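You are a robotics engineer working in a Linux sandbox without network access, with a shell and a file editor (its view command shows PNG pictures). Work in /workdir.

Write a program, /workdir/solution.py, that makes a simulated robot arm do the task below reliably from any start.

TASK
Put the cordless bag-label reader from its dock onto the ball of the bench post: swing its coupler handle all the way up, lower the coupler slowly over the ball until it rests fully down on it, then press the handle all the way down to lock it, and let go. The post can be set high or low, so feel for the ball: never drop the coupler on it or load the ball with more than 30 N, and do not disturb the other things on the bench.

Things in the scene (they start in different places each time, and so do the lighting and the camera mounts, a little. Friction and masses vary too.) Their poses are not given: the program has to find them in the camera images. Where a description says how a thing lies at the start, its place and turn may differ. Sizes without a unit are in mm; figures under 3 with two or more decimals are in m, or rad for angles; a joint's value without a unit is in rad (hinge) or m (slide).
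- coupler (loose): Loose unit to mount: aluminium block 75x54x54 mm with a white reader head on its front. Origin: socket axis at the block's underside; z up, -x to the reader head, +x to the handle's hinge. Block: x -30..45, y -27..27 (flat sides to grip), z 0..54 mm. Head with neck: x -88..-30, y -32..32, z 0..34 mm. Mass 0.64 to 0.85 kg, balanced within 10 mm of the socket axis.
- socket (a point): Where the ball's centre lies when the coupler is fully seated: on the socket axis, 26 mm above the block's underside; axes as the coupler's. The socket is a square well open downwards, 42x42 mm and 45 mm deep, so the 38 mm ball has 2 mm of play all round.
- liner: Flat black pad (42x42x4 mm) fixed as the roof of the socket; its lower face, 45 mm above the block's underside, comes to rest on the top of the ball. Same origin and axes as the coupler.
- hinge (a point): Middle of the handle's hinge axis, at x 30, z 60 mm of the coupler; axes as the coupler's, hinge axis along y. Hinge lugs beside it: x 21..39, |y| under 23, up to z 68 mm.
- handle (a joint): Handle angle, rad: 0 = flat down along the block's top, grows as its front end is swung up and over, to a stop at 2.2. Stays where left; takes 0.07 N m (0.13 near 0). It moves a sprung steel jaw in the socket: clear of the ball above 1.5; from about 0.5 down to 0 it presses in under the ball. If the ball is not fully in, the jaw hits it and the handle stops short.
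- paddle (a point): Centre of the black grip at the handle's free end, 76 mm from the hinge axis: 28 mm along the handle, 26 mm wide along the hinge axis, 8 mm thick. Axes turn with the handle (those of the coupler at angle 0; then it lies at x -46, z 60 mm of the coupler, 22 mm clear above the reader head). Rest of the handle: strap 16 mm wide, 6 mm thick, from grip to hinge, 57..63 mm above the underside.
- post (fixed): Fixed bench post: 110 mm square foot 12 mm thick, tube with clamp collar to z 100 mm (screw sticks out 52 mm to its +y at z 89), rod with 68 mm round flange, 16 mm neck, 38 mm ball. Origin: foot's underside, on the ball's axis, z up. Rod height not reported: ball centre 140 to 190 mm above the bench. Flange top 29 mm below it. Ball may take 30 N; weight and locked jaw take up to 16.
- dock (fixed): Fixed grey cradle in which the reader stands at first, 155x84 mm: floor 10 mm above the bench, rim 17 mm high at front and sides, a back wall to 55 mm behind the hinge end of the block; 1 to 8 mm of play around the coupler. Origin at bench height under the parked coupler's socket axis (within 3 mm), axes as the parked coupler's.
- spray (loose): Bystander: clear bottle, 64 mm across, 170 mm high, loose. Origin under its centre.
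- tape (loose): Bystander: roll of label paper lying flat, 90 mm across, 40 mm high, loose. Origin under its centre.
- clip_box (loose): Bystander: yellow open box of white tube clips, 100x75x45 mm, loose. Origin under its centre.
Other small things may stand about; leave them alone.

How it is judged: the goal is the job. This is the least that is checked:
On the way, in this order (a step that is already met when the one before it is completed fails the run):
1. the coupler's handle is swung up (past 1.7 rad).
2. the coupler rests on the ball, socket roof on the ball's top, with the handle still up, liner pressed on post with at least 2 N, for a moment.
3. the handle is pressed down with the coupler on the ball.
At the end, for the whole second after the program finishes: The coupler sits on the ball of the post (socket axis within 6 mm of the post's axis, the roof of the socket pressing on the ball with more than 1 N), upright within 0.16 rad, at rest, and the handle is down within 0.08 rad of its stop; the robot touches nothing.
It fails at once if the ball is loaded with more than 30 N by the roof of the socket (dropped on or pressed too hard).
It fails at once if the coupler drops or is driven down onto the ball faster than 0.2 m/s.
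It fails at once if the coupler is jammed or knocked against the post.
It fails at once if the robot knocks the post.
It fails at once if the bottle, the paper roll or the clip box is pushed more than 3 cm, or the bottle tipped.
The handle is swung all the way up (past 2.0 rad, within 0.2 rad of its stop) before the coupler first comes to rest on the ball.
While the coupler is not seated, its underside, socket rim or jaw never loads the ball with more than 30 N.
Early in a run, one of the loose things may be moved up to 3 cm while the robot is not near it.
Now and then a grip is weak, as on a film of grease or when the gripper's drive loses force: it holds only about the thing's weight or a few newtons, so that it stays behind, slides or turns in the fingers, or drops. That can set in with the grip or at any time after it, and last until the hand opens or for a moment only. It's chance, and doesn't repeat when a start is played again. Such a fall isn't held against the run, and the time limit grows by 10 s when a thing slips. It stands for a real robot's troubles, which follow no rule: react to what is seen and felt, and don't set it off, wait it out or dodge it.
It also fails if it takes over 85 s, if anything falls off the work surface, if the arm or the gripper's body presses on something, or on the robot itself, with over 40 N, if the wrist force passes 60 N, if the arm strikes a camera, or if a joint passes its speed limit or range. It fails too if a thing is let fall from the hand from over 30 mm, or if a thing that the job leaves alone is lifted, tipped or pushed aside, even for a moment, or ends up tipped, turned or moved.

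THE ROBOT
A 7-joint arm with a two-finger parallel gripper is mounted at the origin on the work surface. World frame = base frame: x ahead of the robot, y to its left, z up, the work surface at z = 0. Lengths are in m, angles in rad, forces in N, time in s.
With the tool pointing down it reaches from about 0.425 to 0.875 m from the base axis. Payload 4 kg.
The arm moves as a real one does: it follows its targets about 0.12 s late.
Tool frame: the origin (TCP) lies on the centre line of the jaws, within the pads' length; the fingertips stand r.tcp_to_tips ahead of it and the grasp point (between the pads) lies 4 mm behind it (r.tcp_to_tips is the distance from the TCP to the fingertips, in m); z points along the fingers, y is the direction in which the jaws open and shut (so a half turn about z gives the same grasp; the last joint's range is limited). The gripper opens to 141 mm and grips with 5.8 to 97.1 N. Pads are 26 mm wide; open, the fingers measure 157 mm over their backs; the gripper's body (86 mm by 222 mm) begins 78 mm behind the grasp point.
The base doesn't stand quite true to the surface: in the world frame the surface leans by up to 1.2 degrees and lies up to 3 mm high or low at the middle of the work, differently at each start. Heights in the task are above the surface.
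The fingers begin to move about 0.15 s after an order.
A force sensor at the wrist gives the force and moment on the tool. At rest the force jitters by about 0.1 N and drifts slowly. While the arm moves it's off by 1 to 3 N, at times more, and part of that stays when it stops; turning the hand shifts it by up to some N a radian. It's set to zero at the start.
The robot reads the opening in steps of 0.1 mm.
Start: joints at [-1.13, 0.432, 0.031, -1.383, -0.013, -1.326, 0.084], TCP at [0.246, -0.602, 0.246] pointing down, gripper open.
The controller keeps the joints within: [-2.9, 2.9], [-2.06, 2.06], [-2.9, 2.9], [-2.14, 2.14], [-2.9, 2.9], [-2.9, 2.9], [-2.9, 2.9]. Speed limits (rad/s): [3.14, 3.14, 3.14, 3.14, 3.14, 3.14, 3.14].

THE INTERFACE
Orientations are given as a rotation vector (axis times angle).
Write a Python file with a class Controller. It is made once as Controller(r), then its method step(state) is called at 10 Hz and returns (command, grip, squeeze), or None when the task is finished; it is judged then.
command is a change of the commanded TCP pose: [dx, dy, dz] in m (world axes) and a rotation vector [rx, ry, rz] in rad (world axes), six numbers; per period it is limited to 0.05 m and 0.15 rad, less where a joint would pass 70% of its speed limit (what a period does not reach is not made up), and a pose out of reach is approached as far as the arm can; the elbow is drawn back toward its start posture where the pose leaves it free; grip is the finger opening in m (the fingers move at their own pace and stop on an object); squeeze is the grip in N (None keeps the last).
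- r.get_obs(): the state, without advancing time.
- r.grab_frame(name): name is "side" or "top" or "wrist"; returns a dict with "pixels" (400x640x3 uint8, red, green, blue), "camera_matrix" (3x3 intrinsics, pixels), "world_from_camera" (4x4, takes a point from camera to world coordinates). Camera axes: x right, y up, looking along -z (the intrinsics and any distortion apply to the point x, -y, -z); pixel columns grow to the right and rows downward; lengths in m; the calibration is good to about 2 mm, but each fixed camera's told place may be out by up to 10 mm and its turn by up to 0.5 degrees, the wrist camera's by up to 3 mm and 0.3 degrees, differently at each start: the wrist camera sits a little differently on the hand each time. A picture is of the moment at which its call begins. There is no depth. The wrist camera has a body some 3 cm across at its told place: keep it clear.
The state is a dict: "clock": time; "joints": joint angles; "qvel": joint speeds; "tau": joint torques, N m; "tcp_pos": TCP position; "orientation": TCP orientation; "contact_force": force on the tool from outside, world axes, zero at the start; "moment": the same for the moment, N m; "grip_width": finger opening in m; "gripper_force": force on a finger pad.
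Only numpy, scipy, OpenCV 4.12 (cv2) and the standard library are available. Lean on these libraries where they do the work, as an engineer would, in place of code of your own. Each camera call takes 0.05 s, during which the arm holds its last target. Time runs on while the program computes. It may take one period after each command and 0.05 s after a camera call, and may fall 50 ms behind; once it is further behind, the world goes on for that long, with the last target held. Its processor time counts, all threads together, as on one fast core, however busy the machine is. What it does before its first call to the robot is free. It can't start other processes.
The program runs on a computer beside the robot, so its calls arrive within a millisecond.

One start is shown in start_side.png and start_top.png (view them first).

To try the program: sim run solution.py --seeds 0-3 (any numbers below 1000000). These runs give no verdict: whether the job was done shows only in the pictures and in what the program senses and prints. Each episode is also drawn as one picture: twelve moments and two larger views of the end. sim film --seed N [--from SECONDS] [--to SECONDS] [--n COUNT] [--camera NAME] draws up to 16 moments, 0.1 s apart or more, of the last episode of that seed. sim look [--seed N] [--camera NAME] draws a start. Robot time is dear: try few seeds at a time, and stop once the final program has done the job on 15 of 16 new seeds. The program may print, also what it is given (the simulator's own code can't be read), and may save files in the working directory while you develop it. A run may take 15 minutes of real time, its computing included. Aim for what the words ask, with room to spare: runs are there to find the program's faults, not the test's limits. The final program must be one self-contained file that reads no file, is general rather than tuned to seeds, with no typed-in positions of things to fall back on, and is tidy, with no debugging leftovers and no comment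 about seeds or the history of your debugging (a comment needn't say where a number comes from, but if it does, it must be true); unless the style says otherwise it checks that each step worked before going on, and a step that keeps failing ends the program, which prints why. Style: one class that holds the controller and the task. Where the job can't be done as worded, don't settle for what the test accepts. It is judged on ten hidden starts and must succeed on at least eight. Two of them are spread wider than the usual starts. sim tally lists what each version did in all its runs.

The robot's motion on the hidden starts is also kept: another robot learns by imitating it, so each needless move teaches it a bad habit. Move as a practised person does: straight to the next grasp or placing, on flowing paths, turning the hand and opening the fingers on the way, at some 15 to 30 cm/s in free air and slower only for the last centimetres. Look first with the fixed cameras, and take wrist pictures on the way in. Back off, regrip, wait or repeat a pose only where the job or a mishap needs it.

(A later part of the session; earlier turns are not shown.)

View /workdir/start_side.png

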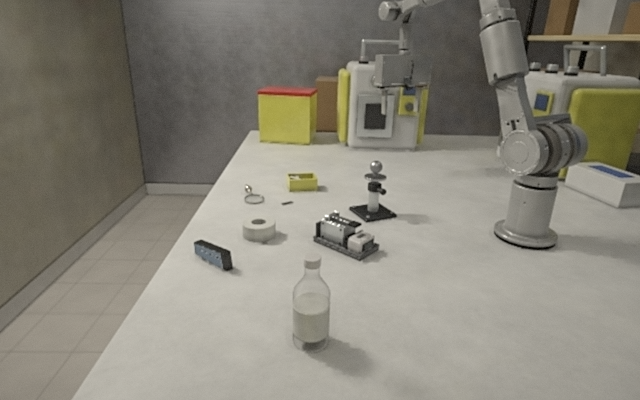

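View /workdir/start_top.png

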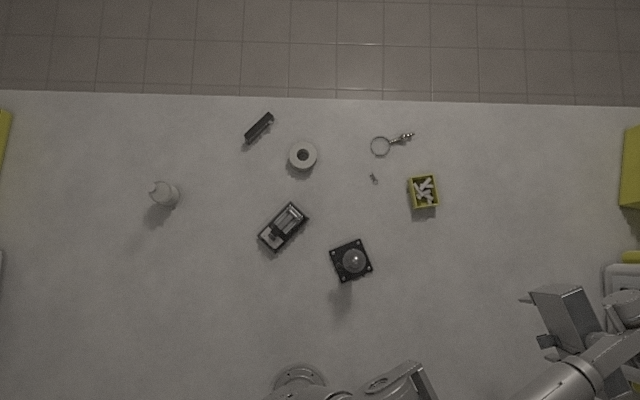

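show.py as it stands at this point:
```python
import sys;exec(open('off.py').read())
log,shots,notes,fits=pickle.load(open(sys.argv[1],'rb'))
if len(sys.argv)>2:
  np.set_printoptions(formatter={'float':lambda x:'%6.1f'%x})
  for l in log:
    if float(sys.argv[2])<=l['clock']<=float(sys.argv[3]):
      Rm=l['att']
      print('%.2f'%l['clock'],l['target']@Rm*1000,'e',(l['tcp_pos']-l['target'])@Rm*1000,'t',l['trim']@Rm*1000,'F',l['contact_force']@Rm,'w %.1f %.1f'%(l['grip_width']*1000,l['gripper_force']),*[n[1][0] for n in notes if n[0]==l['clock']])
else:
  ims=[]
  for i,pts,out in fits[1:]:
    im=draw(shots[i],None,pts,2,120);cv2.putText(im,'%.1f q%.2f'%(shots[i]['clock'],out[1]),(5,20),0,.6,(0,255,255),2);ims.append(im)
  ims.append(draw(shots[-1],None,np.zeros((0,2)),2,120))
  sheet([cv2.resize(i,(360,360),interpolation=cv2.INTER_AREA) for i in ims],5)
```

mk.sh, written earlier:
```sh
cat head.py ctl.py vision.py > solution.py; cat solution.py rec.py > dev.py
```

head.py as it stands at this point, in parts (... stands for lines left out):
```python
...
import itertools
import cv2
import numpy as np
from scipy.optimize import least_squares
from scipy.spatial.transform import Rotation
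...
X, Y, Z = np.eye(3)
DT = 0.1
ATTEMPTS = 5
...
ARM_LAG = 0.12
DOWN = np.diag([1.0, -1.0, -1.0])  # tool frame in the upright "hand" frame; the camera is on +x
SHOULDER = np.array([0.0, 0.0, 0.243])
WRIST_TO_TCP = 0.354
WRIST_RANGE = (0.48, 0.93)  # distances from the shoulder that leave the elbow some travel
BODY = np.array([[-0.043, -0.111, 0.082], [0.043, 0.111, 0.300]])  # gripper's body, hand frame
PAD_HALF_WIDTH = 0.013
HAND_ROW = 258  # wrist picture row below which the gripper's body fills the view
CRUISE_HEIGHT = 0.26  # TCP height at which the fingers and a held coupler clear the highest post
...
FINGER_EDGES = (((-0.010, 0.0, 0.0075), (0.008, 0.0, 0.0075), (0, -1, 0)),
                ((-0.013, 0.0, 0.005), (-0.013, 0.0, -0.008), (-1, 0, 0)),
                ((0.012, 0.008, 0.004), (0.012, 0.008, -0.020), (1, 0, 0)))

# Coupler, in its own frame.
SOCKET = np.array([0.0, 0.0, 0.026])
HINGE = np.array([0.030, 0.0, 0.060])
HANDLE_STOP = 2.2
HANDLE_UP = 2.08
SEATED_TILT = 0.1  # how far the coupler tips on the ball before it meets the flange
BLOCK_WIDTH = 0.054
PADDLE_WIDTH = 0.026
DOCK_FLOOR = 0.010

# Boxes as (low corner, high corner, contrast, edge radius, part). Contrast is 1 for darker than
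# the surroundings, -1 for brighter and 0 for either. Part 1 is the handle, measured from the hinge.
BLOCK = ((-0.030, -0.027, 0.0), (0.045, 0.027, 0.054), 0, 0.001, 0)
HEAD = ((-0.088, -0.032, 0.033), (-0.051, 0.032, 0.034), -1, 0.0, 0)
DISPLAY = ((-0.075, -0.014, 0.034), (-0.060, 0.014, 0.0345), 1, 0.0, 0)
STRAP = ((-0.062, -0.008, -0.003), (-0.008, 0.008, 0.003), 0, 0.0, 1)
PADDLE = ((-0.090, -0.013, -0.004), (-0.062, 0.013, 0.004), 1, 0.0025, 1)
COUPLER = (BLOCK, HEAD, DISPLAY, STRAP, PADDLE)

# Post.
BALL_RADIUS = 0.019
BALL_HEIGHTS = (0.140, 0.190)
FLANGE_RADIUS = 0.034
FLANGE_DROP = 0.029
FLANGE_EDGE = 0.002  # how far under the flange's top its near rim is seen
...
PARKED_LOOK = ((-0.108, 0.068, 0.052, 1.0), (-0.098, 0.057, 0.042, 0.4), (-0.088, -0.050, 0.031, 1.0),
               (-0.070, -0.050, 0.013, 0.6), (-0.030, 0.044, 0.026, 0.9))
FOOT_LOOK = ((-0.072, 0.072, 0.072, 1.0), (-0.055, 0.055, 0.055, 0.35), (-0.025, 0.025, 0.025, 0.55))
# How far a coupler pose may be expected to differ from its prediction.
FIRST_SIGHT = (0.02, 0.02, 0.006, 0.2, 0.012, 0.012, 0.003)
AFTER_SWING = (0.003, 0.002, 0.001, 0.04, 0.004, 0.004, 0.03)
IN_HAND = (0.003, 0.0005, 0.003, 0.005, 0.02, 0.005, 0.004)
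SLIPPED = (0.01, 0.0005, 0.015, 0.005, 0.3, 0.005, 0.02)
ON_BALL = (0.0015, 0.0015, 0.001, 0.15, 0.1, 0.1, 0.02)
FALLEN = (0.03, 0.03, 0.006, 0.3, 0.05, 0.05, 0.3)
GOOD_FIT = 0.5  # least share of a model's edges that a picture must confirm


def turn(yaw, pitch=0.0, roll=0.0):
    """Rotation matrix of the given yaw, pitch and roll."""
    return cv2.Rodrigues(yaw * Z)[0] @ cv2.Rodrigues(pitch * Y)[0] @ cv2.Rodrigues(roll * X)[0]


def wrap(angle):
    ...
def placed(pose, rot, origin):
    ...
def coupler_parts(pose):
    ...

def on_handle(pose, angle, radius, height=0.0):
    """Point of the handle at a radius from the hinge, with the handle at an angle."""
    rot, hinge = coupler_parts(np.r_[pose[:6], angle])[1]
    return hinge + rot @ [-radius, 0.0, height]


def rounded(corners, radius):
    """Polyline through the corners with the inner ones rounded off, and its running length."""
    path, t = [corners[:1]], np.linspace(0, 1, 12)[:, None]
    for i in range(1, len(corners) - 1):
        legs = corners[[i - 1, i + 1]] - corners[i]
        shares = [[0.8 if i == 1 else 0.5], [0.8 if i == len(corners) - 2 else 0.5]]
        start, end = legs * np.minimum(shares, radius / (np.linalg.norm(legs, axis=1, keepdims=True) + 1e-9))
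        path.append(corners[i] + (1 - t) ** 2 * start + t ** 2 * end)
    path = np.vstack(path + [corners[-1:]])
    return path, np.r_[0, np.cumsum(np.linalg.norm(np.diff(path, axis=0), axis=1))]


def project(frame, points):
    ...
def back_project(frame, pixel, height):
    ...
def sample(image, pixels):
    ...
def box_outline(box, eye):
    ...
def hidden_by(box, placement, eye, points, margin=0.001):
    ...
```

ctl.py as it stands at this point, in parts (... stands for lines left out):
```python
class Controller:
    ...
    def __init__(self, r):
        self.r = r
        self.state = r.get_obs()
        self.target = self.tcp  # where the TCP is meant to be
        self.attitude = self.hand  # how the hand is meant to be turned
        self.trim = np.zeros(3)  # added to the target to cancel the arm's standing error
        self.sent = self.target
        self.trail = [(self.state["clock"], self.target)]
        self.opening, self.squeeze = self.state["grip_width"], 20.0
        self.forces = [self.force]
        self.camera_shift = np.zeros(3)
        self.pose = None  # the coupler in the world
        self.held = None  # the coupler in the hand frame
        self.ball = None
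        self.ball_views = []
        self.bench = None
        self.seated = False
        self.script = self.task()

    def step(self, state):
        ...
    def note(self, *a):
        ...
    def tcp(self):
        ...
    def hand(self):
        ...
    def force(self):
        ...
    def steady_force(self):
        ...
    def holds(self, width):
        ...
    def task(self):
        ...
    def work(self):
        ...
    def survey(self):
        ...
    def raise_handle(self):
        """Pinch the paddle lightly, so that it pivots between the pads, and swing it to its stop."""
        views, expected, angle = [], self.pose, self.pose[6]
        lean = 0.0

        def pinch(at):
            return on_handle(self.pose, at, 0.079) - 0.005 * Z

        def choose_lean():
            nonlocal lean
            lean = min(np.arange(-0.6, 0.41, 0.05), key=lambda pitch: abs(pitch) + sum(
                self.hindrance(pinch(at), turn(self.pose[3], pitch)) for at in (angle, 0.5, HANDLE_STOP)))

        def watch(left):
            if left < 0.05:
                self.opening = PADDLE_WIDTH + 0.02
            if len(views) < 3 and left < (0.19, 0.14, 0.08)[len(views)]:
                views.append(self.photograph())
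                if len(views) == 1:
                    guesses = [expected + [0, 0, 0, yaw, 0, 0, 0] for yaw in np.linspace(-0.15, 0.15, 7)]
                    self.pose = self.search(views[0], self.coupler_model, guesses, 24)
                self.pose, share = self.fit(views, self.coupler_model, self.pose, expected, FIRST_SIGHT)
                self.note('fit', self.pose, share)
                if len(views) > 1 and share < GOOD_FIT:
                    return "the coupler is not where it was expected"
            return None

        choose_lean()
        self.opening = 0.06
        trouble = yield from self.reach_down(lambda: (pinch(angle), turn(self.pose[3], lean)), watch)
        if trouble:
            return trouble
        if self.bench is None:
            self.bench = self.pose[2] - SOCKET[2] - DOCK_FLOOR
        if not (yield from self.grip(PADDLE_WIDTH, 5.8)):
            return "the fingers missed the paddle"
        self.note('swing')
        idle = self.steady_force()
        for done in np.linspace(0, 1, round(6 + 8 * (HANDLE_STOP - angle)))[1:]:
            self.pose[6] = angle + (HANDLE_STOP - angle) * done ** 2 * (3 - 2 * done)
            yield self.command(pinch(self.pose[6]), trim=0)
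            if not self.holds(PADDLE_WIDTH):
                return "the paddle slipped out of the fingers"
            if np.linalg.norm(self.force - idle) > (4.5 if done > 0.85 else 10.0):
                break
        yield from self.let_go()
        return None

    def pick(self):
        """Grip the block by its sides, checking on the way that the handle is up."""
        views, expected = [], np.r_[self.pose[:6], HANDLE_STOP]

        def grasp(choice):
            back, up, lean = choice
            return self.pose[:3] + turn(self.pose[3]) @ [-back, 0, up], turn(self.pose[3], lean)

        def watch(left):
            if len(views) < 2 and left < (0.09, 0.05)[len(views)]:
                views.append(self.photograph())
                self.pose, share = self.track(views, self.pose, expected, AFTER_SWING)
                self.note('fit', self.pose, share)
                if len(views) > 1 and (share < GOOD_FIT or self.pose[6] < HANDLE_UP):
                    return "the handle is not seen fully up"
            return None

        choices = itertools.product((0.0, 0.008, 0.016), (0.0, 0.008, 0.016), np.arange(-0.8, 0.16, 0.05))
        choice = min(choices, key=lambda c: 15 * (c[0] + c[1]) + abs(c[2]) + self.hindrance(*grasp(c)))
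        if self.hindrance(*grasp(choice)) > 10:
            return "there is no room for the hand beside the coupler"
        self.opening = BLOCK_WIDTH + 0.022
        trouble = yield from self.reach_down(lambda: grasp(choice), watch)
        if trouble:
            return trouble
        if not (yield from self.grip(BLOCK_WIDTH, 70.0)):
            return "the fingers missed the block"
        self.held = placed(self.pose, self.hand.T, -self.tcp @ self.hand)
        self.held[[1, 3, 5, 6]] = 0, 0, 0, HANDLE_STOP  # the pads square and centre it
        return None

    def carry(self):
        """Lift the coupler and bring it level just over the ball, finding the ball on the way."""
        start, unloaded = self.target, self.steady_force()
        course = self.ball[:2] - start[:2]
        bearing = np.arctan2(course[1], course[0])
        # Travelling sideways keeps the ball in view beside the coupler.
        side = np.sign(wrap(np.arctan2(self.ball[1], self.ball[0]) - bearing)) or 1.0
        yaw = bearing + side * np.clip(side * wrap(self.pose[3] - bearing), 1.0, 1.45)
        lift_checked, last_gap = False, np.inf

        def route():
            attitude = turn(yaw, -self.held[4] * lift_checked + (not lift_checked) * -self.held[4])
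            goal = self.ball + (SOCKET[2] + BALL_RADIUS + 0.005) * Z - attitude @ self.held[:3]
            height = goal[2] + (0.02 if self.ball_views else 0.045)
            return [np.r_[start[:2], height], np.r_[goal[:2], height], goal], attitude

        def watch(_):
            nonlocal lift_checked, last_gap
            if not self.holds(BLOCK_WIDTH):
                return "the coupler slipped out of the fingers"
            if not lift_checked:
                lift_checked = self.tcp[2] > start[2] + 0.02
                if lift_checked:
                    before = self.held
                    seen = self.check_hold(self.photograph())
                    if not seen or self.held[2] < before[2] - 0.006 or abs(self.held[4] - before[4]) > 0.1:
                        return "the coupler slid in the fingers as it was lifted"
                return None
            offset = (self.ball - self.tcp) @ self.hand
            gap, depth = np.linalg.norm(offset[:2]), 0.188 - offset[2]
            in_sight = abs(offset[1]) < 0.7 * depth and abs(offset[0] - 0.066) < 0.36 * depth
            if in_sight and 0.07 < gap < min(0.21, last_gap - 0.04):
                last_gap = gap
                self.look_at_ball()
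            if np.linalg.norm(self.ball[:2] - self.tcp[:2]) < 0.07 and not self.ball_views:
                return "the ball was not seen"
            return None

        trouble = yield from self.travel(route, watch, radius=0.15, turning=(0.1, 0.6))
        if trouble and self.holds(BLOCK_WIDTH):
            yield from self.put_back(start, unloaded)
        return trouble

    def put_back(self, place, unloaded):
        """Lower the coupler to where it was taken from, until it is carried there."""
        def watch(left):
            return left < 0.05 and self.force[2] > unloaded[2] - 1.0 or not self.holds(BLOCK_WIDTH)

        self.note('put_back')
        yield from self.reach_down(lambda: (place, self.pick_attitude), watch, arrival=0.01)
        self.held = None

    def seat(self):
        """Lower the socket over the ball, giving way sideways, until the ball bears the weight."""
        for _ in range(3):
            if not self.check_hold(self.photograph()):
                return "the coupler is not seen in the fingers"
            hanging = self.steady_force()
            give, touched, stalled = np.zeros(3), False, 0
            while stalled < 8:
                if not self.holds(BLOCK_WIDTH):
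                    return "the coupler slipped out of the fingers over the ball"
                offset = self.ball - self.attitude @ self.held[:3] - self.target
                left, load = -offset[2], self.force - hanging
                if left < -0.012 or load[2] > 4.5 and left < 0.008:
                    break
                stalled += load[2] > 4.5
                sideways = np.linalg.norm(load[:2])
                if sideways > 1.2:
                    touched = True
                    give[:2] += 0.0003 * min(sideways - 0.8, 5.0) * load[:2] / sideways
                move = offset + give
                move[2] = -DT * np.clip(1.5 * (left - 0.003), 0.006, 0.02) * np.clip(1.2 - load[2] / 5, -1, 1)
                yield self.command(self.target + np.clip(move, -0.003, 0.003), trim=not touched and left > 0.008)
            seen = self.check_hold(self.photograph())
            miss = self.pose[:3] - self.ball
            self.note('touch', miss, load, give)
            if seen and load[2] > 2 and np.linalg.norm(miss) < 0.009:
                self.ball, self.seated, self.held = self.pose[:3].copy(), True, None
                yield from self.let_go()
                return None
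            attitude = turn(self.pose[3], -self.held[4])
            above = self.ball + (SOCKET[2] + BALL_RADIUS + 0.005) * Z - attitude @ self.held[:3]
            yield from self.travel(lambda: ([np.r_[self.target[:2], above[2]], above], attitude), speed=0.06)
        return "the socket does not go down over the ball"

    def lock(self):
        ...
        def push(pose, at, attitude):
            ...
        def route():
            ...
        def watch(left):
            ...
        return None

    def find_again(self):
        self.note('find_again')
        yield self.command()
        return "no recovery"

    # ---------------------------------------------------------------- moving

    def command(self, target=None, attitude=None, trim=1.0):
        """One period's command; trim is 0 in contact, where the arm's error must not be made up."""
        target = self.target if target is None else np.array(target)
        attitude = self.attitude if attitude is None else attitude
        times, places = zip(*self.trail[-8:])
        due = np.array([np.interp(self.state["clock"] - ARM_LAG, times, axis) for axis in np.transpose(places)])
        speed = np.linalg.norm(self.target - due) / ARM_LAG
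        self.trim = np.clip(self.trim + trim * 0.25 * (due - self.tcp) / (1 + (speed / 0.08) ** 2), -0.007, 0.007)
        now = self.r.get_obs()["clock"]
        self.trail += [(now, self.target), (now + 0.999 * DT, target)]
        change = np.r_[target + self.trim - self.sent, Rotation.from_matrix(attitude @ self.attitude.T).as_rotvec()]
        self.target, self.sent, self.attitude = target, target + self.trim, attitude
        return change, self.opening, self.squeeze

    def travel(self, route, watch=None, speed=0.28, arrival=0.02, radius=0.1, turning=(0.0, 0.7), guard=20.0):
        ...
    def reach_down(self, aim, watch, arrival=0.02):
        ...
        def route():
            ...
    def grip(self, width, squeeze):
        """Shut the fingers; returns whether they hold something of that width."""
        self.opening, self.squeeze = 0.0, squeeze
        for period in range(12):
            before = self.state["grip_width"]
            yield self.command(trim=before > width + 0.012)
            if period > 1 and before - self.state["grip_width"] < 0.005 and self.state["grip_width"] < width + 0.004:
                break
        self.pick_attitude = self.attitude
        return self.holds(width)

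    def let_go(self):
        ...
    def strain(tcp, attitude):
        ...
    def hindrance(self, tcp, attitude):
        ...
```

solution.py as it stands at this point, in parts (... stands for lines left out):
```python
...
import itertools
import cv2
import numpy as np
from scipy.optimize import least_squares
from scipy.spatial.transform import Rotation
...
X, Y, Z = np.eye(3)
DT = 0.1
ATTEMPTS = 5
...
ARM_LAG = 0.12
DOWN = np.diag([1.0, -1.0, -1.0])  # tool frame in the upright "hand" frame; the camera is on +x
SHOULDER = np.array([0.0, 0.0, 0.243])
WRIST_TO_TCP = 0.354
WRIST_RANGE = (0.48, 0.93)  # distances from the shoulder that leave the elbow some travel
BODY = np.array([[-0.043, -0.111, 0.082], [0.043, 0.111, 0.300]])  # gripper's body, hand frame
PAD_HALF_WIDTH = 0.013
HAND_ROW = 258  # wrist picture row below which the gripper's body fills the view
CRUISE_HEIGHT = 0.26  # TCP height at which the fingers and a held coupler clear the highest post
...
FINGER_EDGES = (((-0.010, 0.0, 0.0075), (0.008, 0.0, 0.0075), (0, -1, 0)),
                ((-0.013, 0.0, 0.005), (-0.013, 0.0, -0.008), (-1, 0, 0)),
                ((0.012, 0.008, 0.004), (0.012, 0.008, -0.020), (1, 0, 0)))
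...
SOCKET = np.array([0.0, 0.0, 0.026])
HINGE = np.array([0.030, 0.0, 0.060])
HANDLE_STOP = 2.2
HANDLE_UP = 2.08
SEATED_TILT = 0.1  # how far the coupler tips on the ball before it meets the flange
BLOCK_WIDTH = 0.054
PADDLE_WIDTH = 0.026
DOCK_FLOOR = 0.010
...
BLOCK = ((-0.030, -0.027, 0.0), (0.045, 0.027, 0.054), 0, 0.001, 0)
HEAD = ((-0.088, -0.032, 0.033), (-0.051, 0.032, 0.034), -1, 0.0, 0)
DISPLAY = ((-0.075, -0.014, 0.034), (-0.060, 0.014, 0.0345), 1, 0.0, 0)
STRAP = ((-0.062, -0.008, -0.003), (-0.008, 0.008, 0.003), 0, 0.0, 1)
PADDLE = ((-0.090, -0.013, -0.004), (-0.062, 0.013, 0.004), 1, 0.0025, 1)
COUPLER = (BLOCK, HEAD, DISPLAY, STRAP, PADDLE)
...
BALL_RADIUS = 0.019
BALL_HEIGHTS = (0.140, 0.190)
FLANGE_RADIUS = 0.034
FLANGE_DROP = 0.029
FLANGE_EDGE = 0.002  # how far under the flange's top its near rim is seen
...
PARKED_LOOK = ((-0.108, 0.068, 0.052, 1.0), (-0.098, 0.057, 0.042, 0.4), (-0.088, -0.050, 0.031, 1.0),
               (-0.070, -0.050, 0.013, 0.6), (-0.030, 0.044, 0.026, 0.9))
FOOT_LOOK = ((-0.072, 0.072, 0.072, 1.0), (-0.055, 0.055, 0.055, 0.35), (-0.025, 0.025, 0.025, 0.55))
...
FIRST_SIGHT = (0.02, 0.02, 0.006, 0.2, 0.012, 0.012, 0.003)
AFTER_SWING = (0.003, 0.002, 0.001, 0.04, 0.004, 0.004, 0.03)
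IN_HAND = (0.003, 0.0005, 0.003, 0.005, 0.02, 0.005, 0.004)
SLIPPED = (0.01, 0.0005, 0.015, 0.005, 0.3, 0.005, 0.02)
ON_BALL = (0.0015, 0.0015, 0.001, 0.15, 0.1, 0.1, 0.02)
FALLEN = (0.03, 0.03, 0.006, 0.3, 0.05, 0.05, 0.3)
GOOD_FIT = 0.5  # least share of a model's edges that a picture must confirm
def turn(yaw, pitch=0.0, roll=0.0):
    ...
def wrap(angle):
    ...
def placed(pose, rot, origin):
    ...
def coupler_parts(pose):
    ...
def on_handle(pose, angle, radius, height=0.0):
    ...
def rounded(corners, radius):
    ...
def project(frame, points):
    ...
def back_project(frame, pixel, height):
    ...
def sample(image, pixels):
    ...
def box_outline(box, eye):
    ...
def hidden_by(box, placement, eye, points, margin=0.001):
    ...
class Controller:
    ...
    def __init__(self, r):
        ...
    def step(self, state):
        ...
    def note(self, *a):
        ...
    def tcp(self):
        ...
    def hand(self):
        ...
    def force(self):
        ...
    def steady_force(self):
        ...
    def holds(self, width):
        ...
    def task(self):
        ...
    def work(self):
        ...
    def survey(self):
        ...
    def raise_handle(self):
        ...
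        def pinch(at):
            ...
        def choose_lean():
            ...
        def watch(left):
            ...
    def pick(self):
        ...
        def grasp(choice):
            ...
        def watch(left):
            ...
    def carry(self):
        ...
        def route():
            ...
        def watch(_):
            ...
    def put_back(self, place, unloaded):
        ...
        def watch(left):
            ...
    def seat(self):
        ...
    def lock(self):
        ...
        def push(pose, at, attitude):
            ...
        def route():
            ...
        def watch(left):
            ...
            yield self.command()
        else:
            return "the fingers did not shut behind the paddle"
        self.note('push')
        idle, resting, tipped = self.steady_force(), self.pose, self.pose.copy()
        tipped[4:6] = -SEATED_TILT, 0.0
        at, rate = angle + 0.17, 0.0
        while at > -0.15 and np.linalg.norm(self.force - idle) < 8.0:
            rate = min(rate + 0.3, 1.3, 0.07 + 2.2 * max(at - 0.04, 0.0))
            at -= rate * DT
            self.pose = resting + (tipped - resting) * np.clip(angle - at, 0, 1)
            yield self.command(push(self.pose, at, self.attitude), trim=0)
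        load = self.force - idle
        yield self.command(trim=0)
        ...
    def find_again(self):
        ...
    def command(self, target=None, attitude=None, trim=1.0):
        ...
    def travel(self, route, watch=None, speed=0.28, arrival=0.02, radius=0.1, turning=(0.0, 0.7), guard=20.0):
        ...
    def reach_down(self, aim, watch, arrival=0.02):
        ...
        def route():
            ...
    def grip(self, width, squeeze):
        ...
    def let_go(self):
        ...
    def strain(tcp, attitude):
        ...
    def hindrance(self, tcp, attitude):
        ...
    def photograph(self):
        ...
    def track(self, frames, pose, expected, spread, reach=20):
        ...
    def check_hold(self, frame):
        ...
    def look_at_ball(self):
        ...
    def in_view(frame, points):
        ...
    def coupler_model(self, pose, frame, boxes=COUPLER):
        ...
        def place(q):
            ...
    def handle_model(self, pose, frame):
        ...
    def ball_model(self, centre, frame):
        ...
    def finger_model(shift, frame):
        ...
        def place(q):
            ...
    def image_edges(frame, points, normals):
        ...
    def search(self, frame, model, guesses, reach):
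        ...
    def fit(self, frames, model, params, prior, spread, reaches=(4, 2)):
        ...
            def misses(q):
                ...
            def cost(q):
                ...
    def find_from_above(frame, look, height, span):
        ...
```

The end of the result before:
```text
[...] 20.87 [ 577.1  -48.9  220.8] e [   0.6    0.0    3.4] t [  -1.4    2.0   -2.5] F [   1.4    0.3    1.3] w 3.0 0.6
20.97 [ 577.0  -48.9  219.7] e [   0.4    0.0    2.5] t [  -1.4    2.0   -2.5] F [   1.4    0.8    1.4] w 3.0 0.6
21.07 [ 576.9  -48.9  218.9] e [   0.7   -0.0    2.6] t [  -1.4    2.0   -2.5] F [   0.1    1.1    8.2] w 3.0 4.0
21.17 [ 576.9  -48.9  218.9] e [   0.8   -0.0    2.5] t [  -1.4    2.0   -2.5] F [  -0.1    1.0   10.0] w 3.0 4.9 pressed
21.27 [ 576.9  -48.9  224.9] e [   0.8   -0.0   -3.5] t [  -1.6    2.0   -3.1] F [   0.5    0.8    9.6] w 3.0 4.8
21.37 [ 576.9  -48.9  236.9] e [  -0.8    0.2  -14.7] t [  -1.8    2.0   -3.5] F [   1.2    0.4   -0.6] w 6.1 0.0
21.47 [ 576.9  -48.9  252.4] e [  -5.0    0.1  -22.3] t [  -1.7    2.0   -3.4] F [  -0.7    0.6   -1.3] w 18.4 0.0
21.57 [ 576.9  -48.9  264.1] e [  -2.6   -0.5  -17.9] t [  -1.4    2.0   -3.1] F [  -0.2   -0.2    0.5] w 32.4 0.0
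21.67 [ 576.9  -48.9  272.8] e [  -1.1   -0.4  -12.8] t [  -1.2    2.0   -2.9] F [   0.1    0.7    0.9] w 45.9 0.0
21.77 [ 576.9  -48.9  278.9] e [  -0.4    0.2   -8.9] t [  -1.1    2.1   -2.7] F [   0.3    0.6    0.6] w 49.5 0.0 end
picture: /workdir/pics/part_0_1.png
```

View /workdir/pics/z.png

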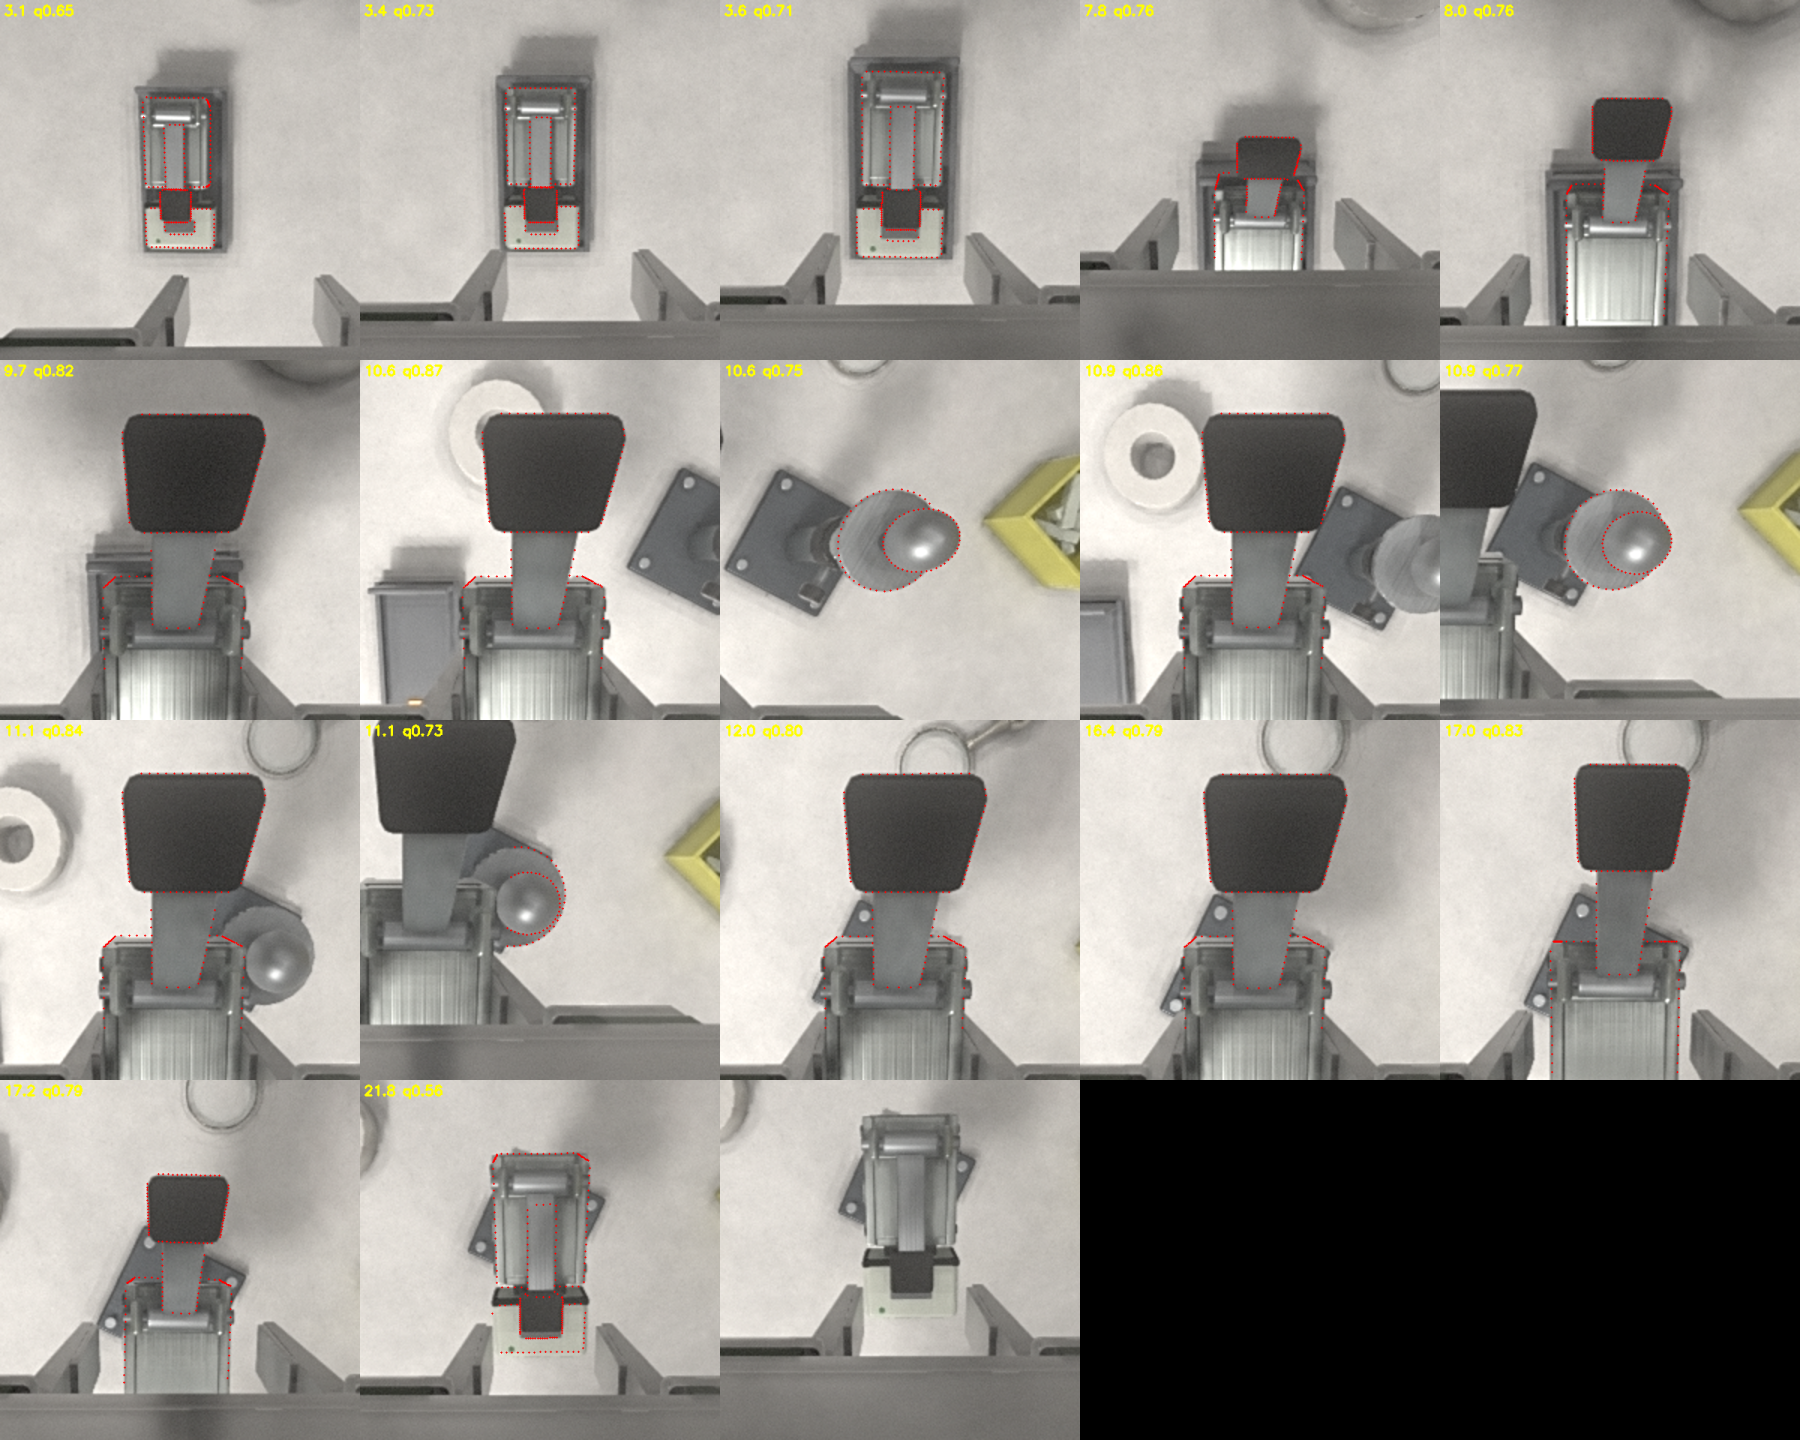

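```bash
cd /workdir; sed 's/np.linalg.norm(self.force - idle) < 8.0/np.linalg.norm(self.force - idle) < 15.0/' dev.py > exp.py; cat >> exp.py <<'E'
_B2=Controller
class Controller(_B2):
    def note(self,*a):
        super().note(*a)
        if a[0] in('push','pressed','end','touch'):
            self.side=getattr(self,'side',[])+[self.r.grab_frame('side')];pickle.dump(self.side,open('data/side.pkl','wb'))
    def lock(self):
        t=yield from super().lock()
        for d in ([0,.08,0],[0.0,-.16,0]):
            p=self.target+d
            yield from self.travel(lambda:([p],self.attitude))
            self.photograph()
        return t
E
sim run exp.py --seeds 2 | tail -9
```

```text
    15.97 fit [-0.001  -0.0007 -0.0004 -0.0039  0.0885 -0.0041  0.0082] 0.7583892617449665
    16.22 fit [-0.0022 -0.0005  0.0006  0.0076  0.1204  0.0062 -0.019 ] 0.8855218855218855
    17.37 push
    20.72 pressed 0.005535666431303789 [-0.7894 -0.6586 16.2467] [-1.2088 -0.6495 17.6572] [-0.0499 -0.0014  0.0454]
    21.37 end [ 0.002  -0.0009  0.0013 -0.1508 -0.1485  0.0072  0.0521] 0.745
    The reader is locked on the ball.
    data/run_18798855.pkl
seed 2 drawn, picture: /workdir/pics/film_32_2.png
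1 run
```

```bash
cd /workdir; python3 show.py data/run_18798855.pkl 19.3 21; cat > t8.py <<'E'
exec(open('off.py').read())
log,shots,notes,fits=pickle.load(open('data/run_18798855.pkl','rb'));side=pickle.load(open('data/side.pkl','rb'))
F=[regrey(f) for f in shots[-3:]];p=fits[-1][2][0]
for p0 in(-.15,-.08,0):
  p[4]=p0;pp,q=c.fit(F,c.coupler_model,p,p,(.003,.003,.003,.1,.1,.1,.1),(6,4,2));print(pp,q)
ims=[draw(f,c.coupler_model,pp,4,80) for f in F]
for f in side[1:]:
  u=project(f,pp[:3]+.02*Z).astype(int);ims.append(cv2.resize(cv2.convertScaleAbs(f['pixels'][u[1]-50:u[1]+50,u[0]-45:u[0]+55,::-1],alpha=1.3),(640,640),interpolation=cv2.INTER_CUBIC))
sheet(ims,3)
E
python3 t8.py
```

View /workdir/pics/z.png

```text
19.32 [ 523.4  293.8  233.9] e [   2.1   -0.0    5.8] t [   2.8    4.0   -5.8] F [   1.2    0.2    0.3] w 3.0 0.5
19.42 [ 522.1  293.8  229.6] e [   1.5   -0.4    4.6] t [   2.8    4.0   -5.8] F [   0.9    0.0   -0.5] w 3.0 0.5
19.52 [ 521.2  293.8  226.1] e [   1.0   -0.6    4.0] t [   2.8    4.0   -5.8] F [   1.1   -0.1    0.2] w 3.0 0.5
19.62 [ 520.5  293.8  223.4] e [   0.7   -0.6    3.8] t [   2.8    4.0   -5.8] F [   0.6   -0.3    0.3] w 3.0 0.5
19.72 [ 520.1  293.8  221.3] e [   0.5   -0.6    3.7] t [   2.8    4.0   -5.8] F [   1.2   -0.5    0.5] w 3.0 0.5
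19.82 [ 519.8  293.8  219.6] e [   0.6   -0.6    3.9] t [   2.8    4.0   -5.8] F [   1.4   -0.1    1.0] w 3.0 0.6
19.92 [ 519.6  293.8  218.3] e [   0.6   -0.6    3.1] t [   2.8    4.0   -5.8] F [   1.0    0.2    0.6] w 3.0 0.6
20.02 [ 519.5  293.8  217.2] e [   0.3   -0.5    2.1] t [   2.8    4.0   -5.8] F [   1.1   -0.1    0.9] w 3.0 0.6
20.12 [ 519.4  293.8  216.4] e [   0.4   -0.5    1.9] t [   2.8    4.0   -5.8] F [   0.1   -0.3    5.8] w 3.0 3.0
20.22 [ 519.3  293.8  215.8] e [   0.5   -0.5    2.3] t [   2.8    4.0   -5.8] F [  -0.5   -0.6    9.0] w 3.0 4.7
20.32 [ 519.3  293.8  215.2] e [   0.5   -0.5    2.8] t [   2.8    4.0   -5.8] F [  -0.5   -0.3   10.8] w 3.0 5.6
20.42 [ 519.2  293.8  214.5] e [   0.6   -0.5    3.4] t [   2.8    4.0   -5.8] F [  -0.6   -0.4   12.3] w 3.0 6.5
20.52 [ 519.1  293.8  213.9] e [   0.6   -0.5    3.9] t [   2.8    4.0   -5.8] F [  -0.7   -0.5   14.1] w 3.0 7.3
20.62 [ 519.1  293.8  213.3] e [   0.7   -0.5    4.4] t [   2.8    4.0   -5.8] F [  -0.7   -0.2   15.8] w 3.0 8.2
20.72 [ 519.1  293.8  213.3] e [   0.7   -0.5    4.3] t [   2.8    4.0   -5.8] F [  -1.1   -0.3   17.2] w 3.0 8.9 pressed
20.87 [ 519.1  293.8  219.3] e [   0.7   -0.5   -1.7] t [   2.6    4.2   -6.9] F [  -0.9   -0.7   17.1] w 3.0 8.8
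20.97 [ 519.1  293.8  231.3] e [   0.8   -1.4  -13.0] t [   2.5    4.3   -7.0] F [   2.8   -1.4    4.4] w 6.1 2.5
[ 0.6114  0.1993  0.1747 -0.1493 -0.1306  0.0083  0.0342] 0.6285240464344942
[ 0.6108  0.1993  0.1748 -0.1486 -0.0836  0.004   0.0094] 0.612736660929432
[ 0.6108  0.1993  0.1748 -0.1486 -0.0833  0.0043  0.0095] 0.6092943201376936
```

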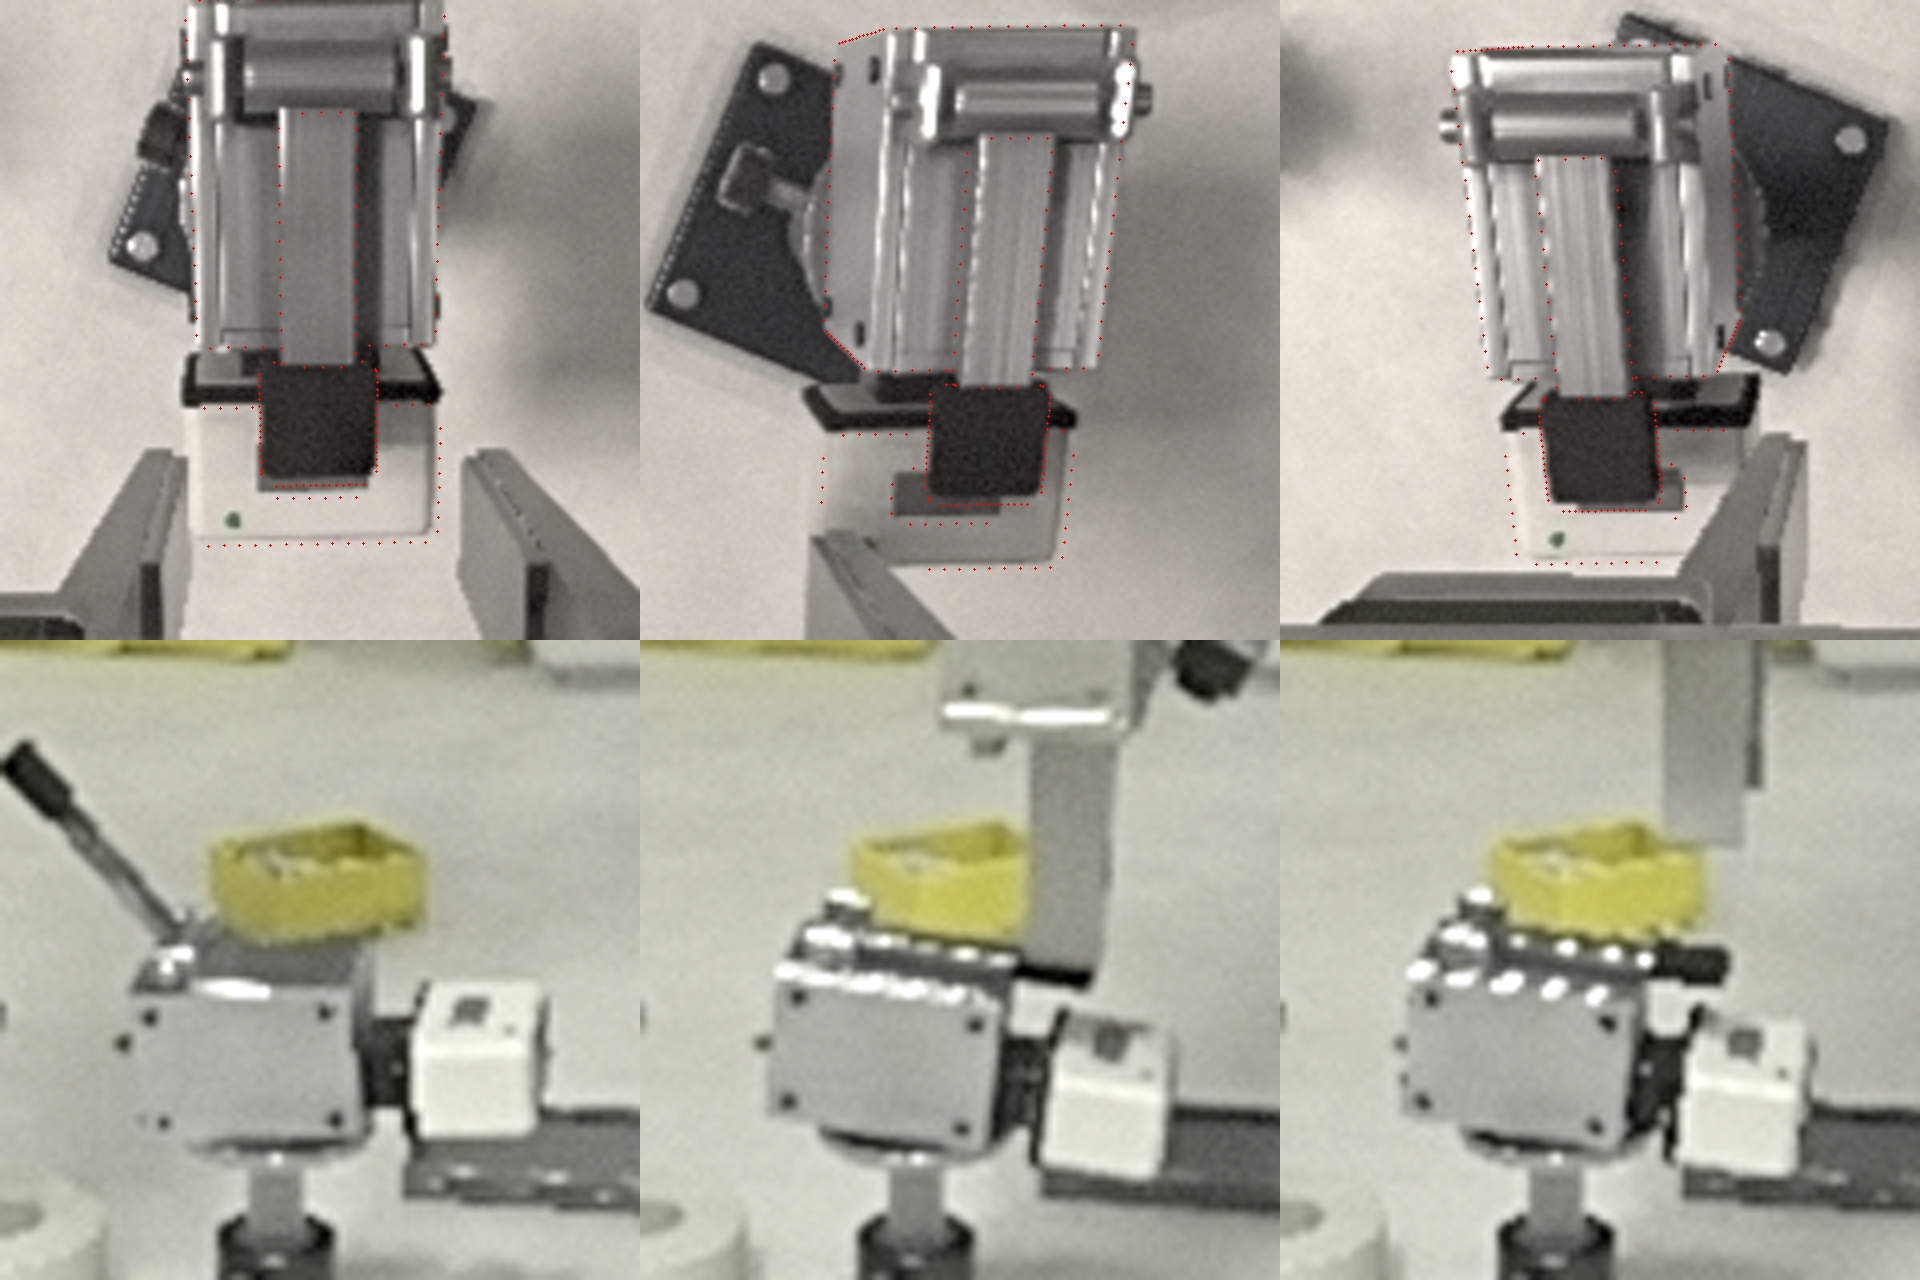

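```bash
cd /workdir; python3 - <<'E'
h=open('head.py').read()
h=h.replace("1, 0.0025, 1)","1, 0.003, 1)")
open('head.py','w').write(h)
s=open('ctl.py').read()
s=s.replace("-0.007, 0.007)","-0.01, 0.01)")
s=s.replace("-self.held[4] * lift_checked + (not lift_checked) * -self.held[4]","-self.held[4]")
a=s.index("    def lock(");b=s.index("    # ---------------------------------------------------------------- moving")
s=s[:a]+'''    def lock(self):
        """Reach past the paddle, shut the fingers behind it, and push it over and down to its stop."""
        views, expected, start = [], self.pose, self.target
        angle, lead = self.pose[6], 0.15

        def push(pose, at, attitude):
            """TCP with which the shut fingers touch the paddle."""
            forward, up = attitude[:, 0], attitude[:, 2]
            touch = on_handle(pose, at, np.interp(at, (0.0, 1.5), (0.088, 0.070)), 0.004)
            touch += forward * max(0.0, (on_handle(pose, at, 0.089, 0.004) - touch) @ forward)
            return touch + PAD_HALF_WIDTH * forward + self.r.tcp_to_tips * up

        def route():
            attitude = turn(self.pose[3], lean)
            goal = push(self.pose, angle + lead, attitude)
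            if from_above:
                return [np.r_[goal[:2], start[2]], goal], attitude
            return [np.r_[(0.85 * start + 0.15 * goal)[:2], goal[2] - 0.01], goal], attitude

        def watch(left):
            if left < 0.012 or from_above:
                self.opening = 0.003
            elif left < 0.06:
                self.opening = PADDLE_WIDTH + 0.026
            if not from_above and len(views) < 2 and left < (0.13, 0.09)[len(views)]:
                views.append(self.photograph())
                self.pose, share = self.track(views, self.pose, expected, ON_BALL, reach=34)
                self.note('fit', self.pose - expected, share)
                if len(views) > 1 and share < GOOD_FIT:
                    return "the coupler is not seen on the ball"
            return None

        from_above = start[2] > self.pose[2] + 0.1
        lean = min(np.linspace(-0.4, 0.2, 13), key=lambda pitch: abs(pitch) + sum(
            self.strain(push(self.pose, at, turn(self.pose[3], pitch)), turn(self.pose[3], pitch))
            for at in (0.0, angle + lead)))
        trouble = yield from self.travel(route, watch, speed=0.2)
        if trouble:
            return trouble
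        for _ in range(10):
            if self.state["grip_width"] < 0.016:
                break
            yield self.command()
        else:
            return "the fingers did not shut behind the paddle"

        # The push first tips the coupler forward onto the flange, then turns the handle.
        self.note('push')
        resting, idle = self.pose, self.steady_force()
        self.pose = np.r_[resting[:4], -SEATED_TILT, 0.0, 0.0]
        angles = np.linspace(angle + lead, -0.12, 120)
        path = np.array([push(resting + (self.pose - resting) * np.clip((angle - at) / 0.4, 0, 1), at, self.attitude)
                         for at in angles])
        along = running_length(path)
        speeds = np.minimum(np.interp(angle - angles, (0.1, 0.5), (0.06, 0.14)),
                            np.interp(angles, (0.06, 0.7), (0.006, 0.14)))
        done = 0.0
        while done < along[-1] and np.linalg.norm(self.force - idle) < 7.0:
            done += DT * np.interp(done, along, speeds)
            yield self.command([np.interp(done, along, axis) for axis in path.T], trim=0)
        pressed = (self.force - idle)[2] > 5.0
        short = (self.tcp - push(self.pose, 0.0, self.attitude))[2]
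        self.note('pressed', short, self.force - idle)

        clear, self.opening = self.target + 0.06 * Z, 0.05
        yield from self.travel(lambda: ([clear], self.attitude), arrival=0.05, guard=np.inf)
        if not pressed or abs(short) > 0.005:
            return "the handle's stop was not felt where it belongs"
        self.pose, share = self.track([self.photograph()], self.pose, self.pose, LOCKED, reach=10)
        self.note('end', self.pose - np.r_[self.ball, 0, 0, 0, 0], share)
        if share < GOOD_FIT or self.pose[6] > 0.15:
            return "the handle is not seen down"
        return None

    def find_again(self):
        """After a mishap: let go, rise, and look for the coupler where it was and on the bench."""
        self.note('find_again')
        last = self.pose
        yield from self.let_go()
        attitude = turn(last[3])
        height = max(self.target[2], last[2] + 0.17 if last[2] < 0.1 or self.seated else CRUISE_HEIGHT + 0.06)
        spot = np.r_[(last[:3] - 0.04 * attitude[:, 0])[:2], height]
        corners = [np.r_[self.target[:2], height], spot]
        yield from self.travel(lambda: (corners, attitude), turning=(0.5, 1.0), guard=np.inf)
        yield self.command()
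        frame = self.photograph()

        def settle(guess, spread):
            guesses = [np.r_[guess[:3], guess[3] + yaw, 0, 0, angle]
                       for yaw in (0, -0.12, 0.12) for angle in np.linspace(HANDLE_STOP, 0, 16)]
            pose = self.search(frame, self.coupler_model, guesses, 14)
            return self.fit([frame], self.coupler_model, pose, np.r_[guess[:3], pose[3:]], spread, (6, 4, 2))

        near_ball = np.linalg.norm((last[:3] - self.ball)[:2]) < 0.03
        share = 0.0
        if near_ball:
            self.pose, share = settle(np.r_[self.ball, last[3]], (*ON_BALL[:6], 0.2))
            self.note('on ball', self.pose, share)
        self.seated = share > SURE_FIT and np.linalg.norm(self.pose[:3] - self.ball) < 0.007
        if self.seated:
            return None
        if last[2] < 0.1:
            self.pose, share = settle(last, FALLEN)
            self.note('in place', self.pose, share)
        if near_ball or share < SURE_FIT:
            guesses = [np.r_[last[:2], self.bench + SOCKET[2], last[3] + yaw, 0, 0, angle]
                       for yaw in np.linspace(-1.5, 1.5, 21) for angle in (HANDLE_STOP, 1.1, 0.0)]
            self.pose, share = settle(self.search(frame, self.coupler_model, guesses, 80), FALLEN)
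            self.note('fallen', self.pose, share)
        if share < GOOD_FIT or np.abs(self.pose[4:6]).max() > 0.4:
            return "the coupler is not seen standing upright"
        return None

'''+s[b:]
s=s.replace('''        if self.bench is None:
            self.bench = self.pose[2] - SOCKET[2] - DOCK_FLOOR
''','').replace("self.bench = None","self.bench = 0.0").replace("self.bench + SOCKET[2]","SOCKET[2]").replace("        self.bench = 0.0\n","")
s=s.replace('''            if not self.holds(BLOCK_WIDTH):
                return "the coupler slipped out of the fingers"
''','''            if not self.holds(BLOCK_WIDTH):
                return "the coupler slipped out of the fingers"
            self.pose = placed(self.held, self.hand, self.tcp)
''')
s=s.replace('''        if trouble and self.holds(BLOCK_WIDTH):
            yield from self.put_back(start, unloaded)
''','''        if trouble and self.holds(BLOCK_WIDTH):
            yield from self.put_back(start, stance, unloaded)
            self.pose = parked
        elif trouble and np.linalg.norm((self.pose - parked)[:2]) < 0.01:
            self.pose = parked
''').replace("start, unloaded = self.target, self.steady_force()","start, stance, parked, unloaded = self.target, self.attitude, self.pose, self.steady_force()")
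s=s.replace("def put_back(self, place, unloaded)","def put_back(self, place, attitude, unloaded)").replace("(place, self.pick_attitude)","(place, attitude)").replace("        self.pick_attitude = self.attitude\n","")
s=s.replace("self.held[[1, 3, 5, 6]] = 0, 0, 0, HANDLE_STOP","self.held[[1, 3, 5]] = 0")
open('ctl.py','w').write(s)
h=open('head.py').read()
h=h.replace('''    return path, np.r_[0, np.cumsum(np.linalg.norm(np.diff(path, axis=0), axis=1))]
''','''    return path, running_length(path)
''').replace('''def rounded(''','''def running_length(path):
    return np.r_[0, np.cumsum(np.linalg.norm(np.diff(path, axis=0), axis=1))]


def rounded(''')
h=h.replace("FALLEN =","LOCKED = (0.001, 0.001, 0.001, 0.15, 0.01, 0.05, 0.05)\nFALLEN =").replace("must confirm\n","must confirm\nSURE_FIT = 0.6  # the same, where the coupler may well be somewhere else\n").replace("SEATED_TILT = 0.1 ","SEATED_TILT = 0.09 ")
open('head.py','w').write(h)
E
sh mk.sh; sim run dev.py --seeds 10-13 | grep -v " held \| fit "
```

```text
seed 10: ran (22.21 s, 0.11 s of it while the program computed)
  peaks (forces smoothed over 0.04 s; joint_speed as a share of its limit): {'wrist_N': 11.47, 'joint_speed': 0.29}
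  printed:
    0.00 survey [ 0.4729 -0.271   0.4284  0.7778] [0.6213 0.102  0.714  0.8616] [ 0.0012  0.0018 -0.0012] 0.9333333333333333
    0.00 raise_handle
    3.36 swing
    5.86 pick
    7.76 carry
    9.41 ball [0.6201 0.1017 0.1777] 0.7674418604651163
    9.66 ball [0.62   0.1009 0.1785] 0.7630057803468208
    9.91 ball [0.6201 0.1005 0.1788] 0.7992565055762082
    10.86 seat
    15.21 touch [-0.0004  0.0001 -0.0018] [-2.1658  0.3916  6.8783] [0. 0. 0.]
    15.46 lock
    17.16 push
    20.26 pressed 0.0049812116612618085 [-0.0017  0.3779  8.9671]
    20.86 end [ 0.002  -0.0006 -0.0006  0.1988 -0.0852 -0.01    0.029 ] 0.6033519553072626
    The reader is locked on the ball.
    data/run_18961482.pkl
seed 11: ran (22.51 s, 0.11 s of it while the program computed)
  peaks (forces smoothed over 0.04 s; joint_speed as a share of its limit): {'wrist_N': 8.97, 'joint_speed': 0.21}
  printed:
    0.00 survey [ 0.4972 -0.2067 -0.8568  0.7346] [0.5919 0.1665 0.714  0.7956] [ 0.0021 -0.0015 -0.0007] 0.95
    0.00 raise_handle
    3.76 swing
    6.26 pick
    8.16 carry
    9.81 ball [0.6054 0.1684 0.1509] 0.5813953488372093
    10.06 ball [0.6057 0.1691 0.1493] 0.5287356321839081
    10.31 ball [0.6058 0.1695 0.1487] 0.5763358778625954
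    11.16 seat
    15.31 touch [ 0.0006 -0.0025 -0.0018] [-0.4818  0.7894  5.9908] [ 0.0004 -0.0009  0.    ]
    15.56 lock
    17.26 push
    20.56 pressed 0.0030361886332982146 [-0.3591  0.2326  7.6528]
    21.16 end [ 0.0012 -0.0003  0.0017 -0.1223 -0.0952 -0.0147  0.0326] 0.6464646464646465
    The reader is locked on the ball.
    data/run_18966043.pkl
seed 12: ran (23.72 s, 0.12 s of it while the program computed)
  peaks (forces smoothed over 0.04 s; joint_speed as a share of its limit): {'wrist_N': 9.91, 'joint_speed': 0.25}
  printed:
    0.00 survey [ 0.5601  0.2909 -0.5712  0.6834] [ 0.4537 -0.1366  0.8568  0.7288] [-0.0009  0.0001  0.002 ] 0.95
    0.00 raise_handle
    5.47 swing
    7.67 pick
    9.57 carry
    11.43 ball [ 0.4498 -0.1455  0.1502] 0.8488372093023255
    11.68 ball [ 0.4501 -0.1449  0.151 ] 0.8313953488372093
    11.82 ball [ 0.4506 -0.1444  0.1519] 0.8024691358024691
    12.78 seat
    16.73 touch [-0.0005 -0.0016 -0.001 ] [-0.2384 -0.2177  5.6033] [-0.0001 -0.0008  0.    ]
    16.98 lock
    18.68 push
    21.77 pressed 0.003633969501446538 [-0.6878  0.0342  7.5582]
    22.38 end [ 0.0009  0.      0.0004 -0.5443 -0.0855  0.0128  0.0049] 0.664804469273743
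    The reader is locked on the ball.
    data/run_18960448.pkl
seed 13: ran (20.42 s, 0.27 s of it while the program computed)
  peaks (forces smoothed over 0.04 s; joint_speed as a share of its limit): {'wrist_N': 32.13, 'joint_speed': 0.3}
  printed:
    0.00 survey [ 0.6153  0.2835 -0.2856  0.5365] [ 0.5395 -0.2445  1.2852  0.8315] [-0.0003 -0.002   0.0015] 0.95
    0.00 raise_handle
    5.44 swing
    7.94 pick
    Trying again: the hand met something on its way.
    8.74 find_again
    10.24 in place [ 0.5994  0.2678  0.0337 -0.3899 -0.013  -0.0092  2.2093] 0.8967136150234741
    10.24 pick
    Trying again: the hand met something on its way.
    11.29 find_again
    12.79 in place [ 0.5994  0.2678  0.0338 -0.3903 -0.0127 -0.0098  2.212 ] 0.9107981220657277
    12.79 pick
    Trying again: the hand met something on its way.
    13.90 find_again
    15.40 in place [ 0.5995  0.2678  0.0337 -0.3906 -0.0148 -0.0102  2.2153] 0.9342723004694836
    15.40 pick
    Trying again: the hand met something on its way.
    16.52 find_again
    18.02 in place [ 0.5994  0.2681  0.0343 -0.3893  0.001  -0.0063  2.1883] 0.9061032863849765
    18.02 pick
    Stopped: the hand met something on its way.
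    data/run_18954424.pkl
seed 10 drawn, picture: /workdir/pics/film_36_10.png
seed 11 drawn, picture: /workdir/pics/film_36_11.png
seed 12 drawn, picture: /workdir/pics/film_36_12.png
seed 13 drawn, picture: /workdir/pics/film_36_13.png
4 run
```

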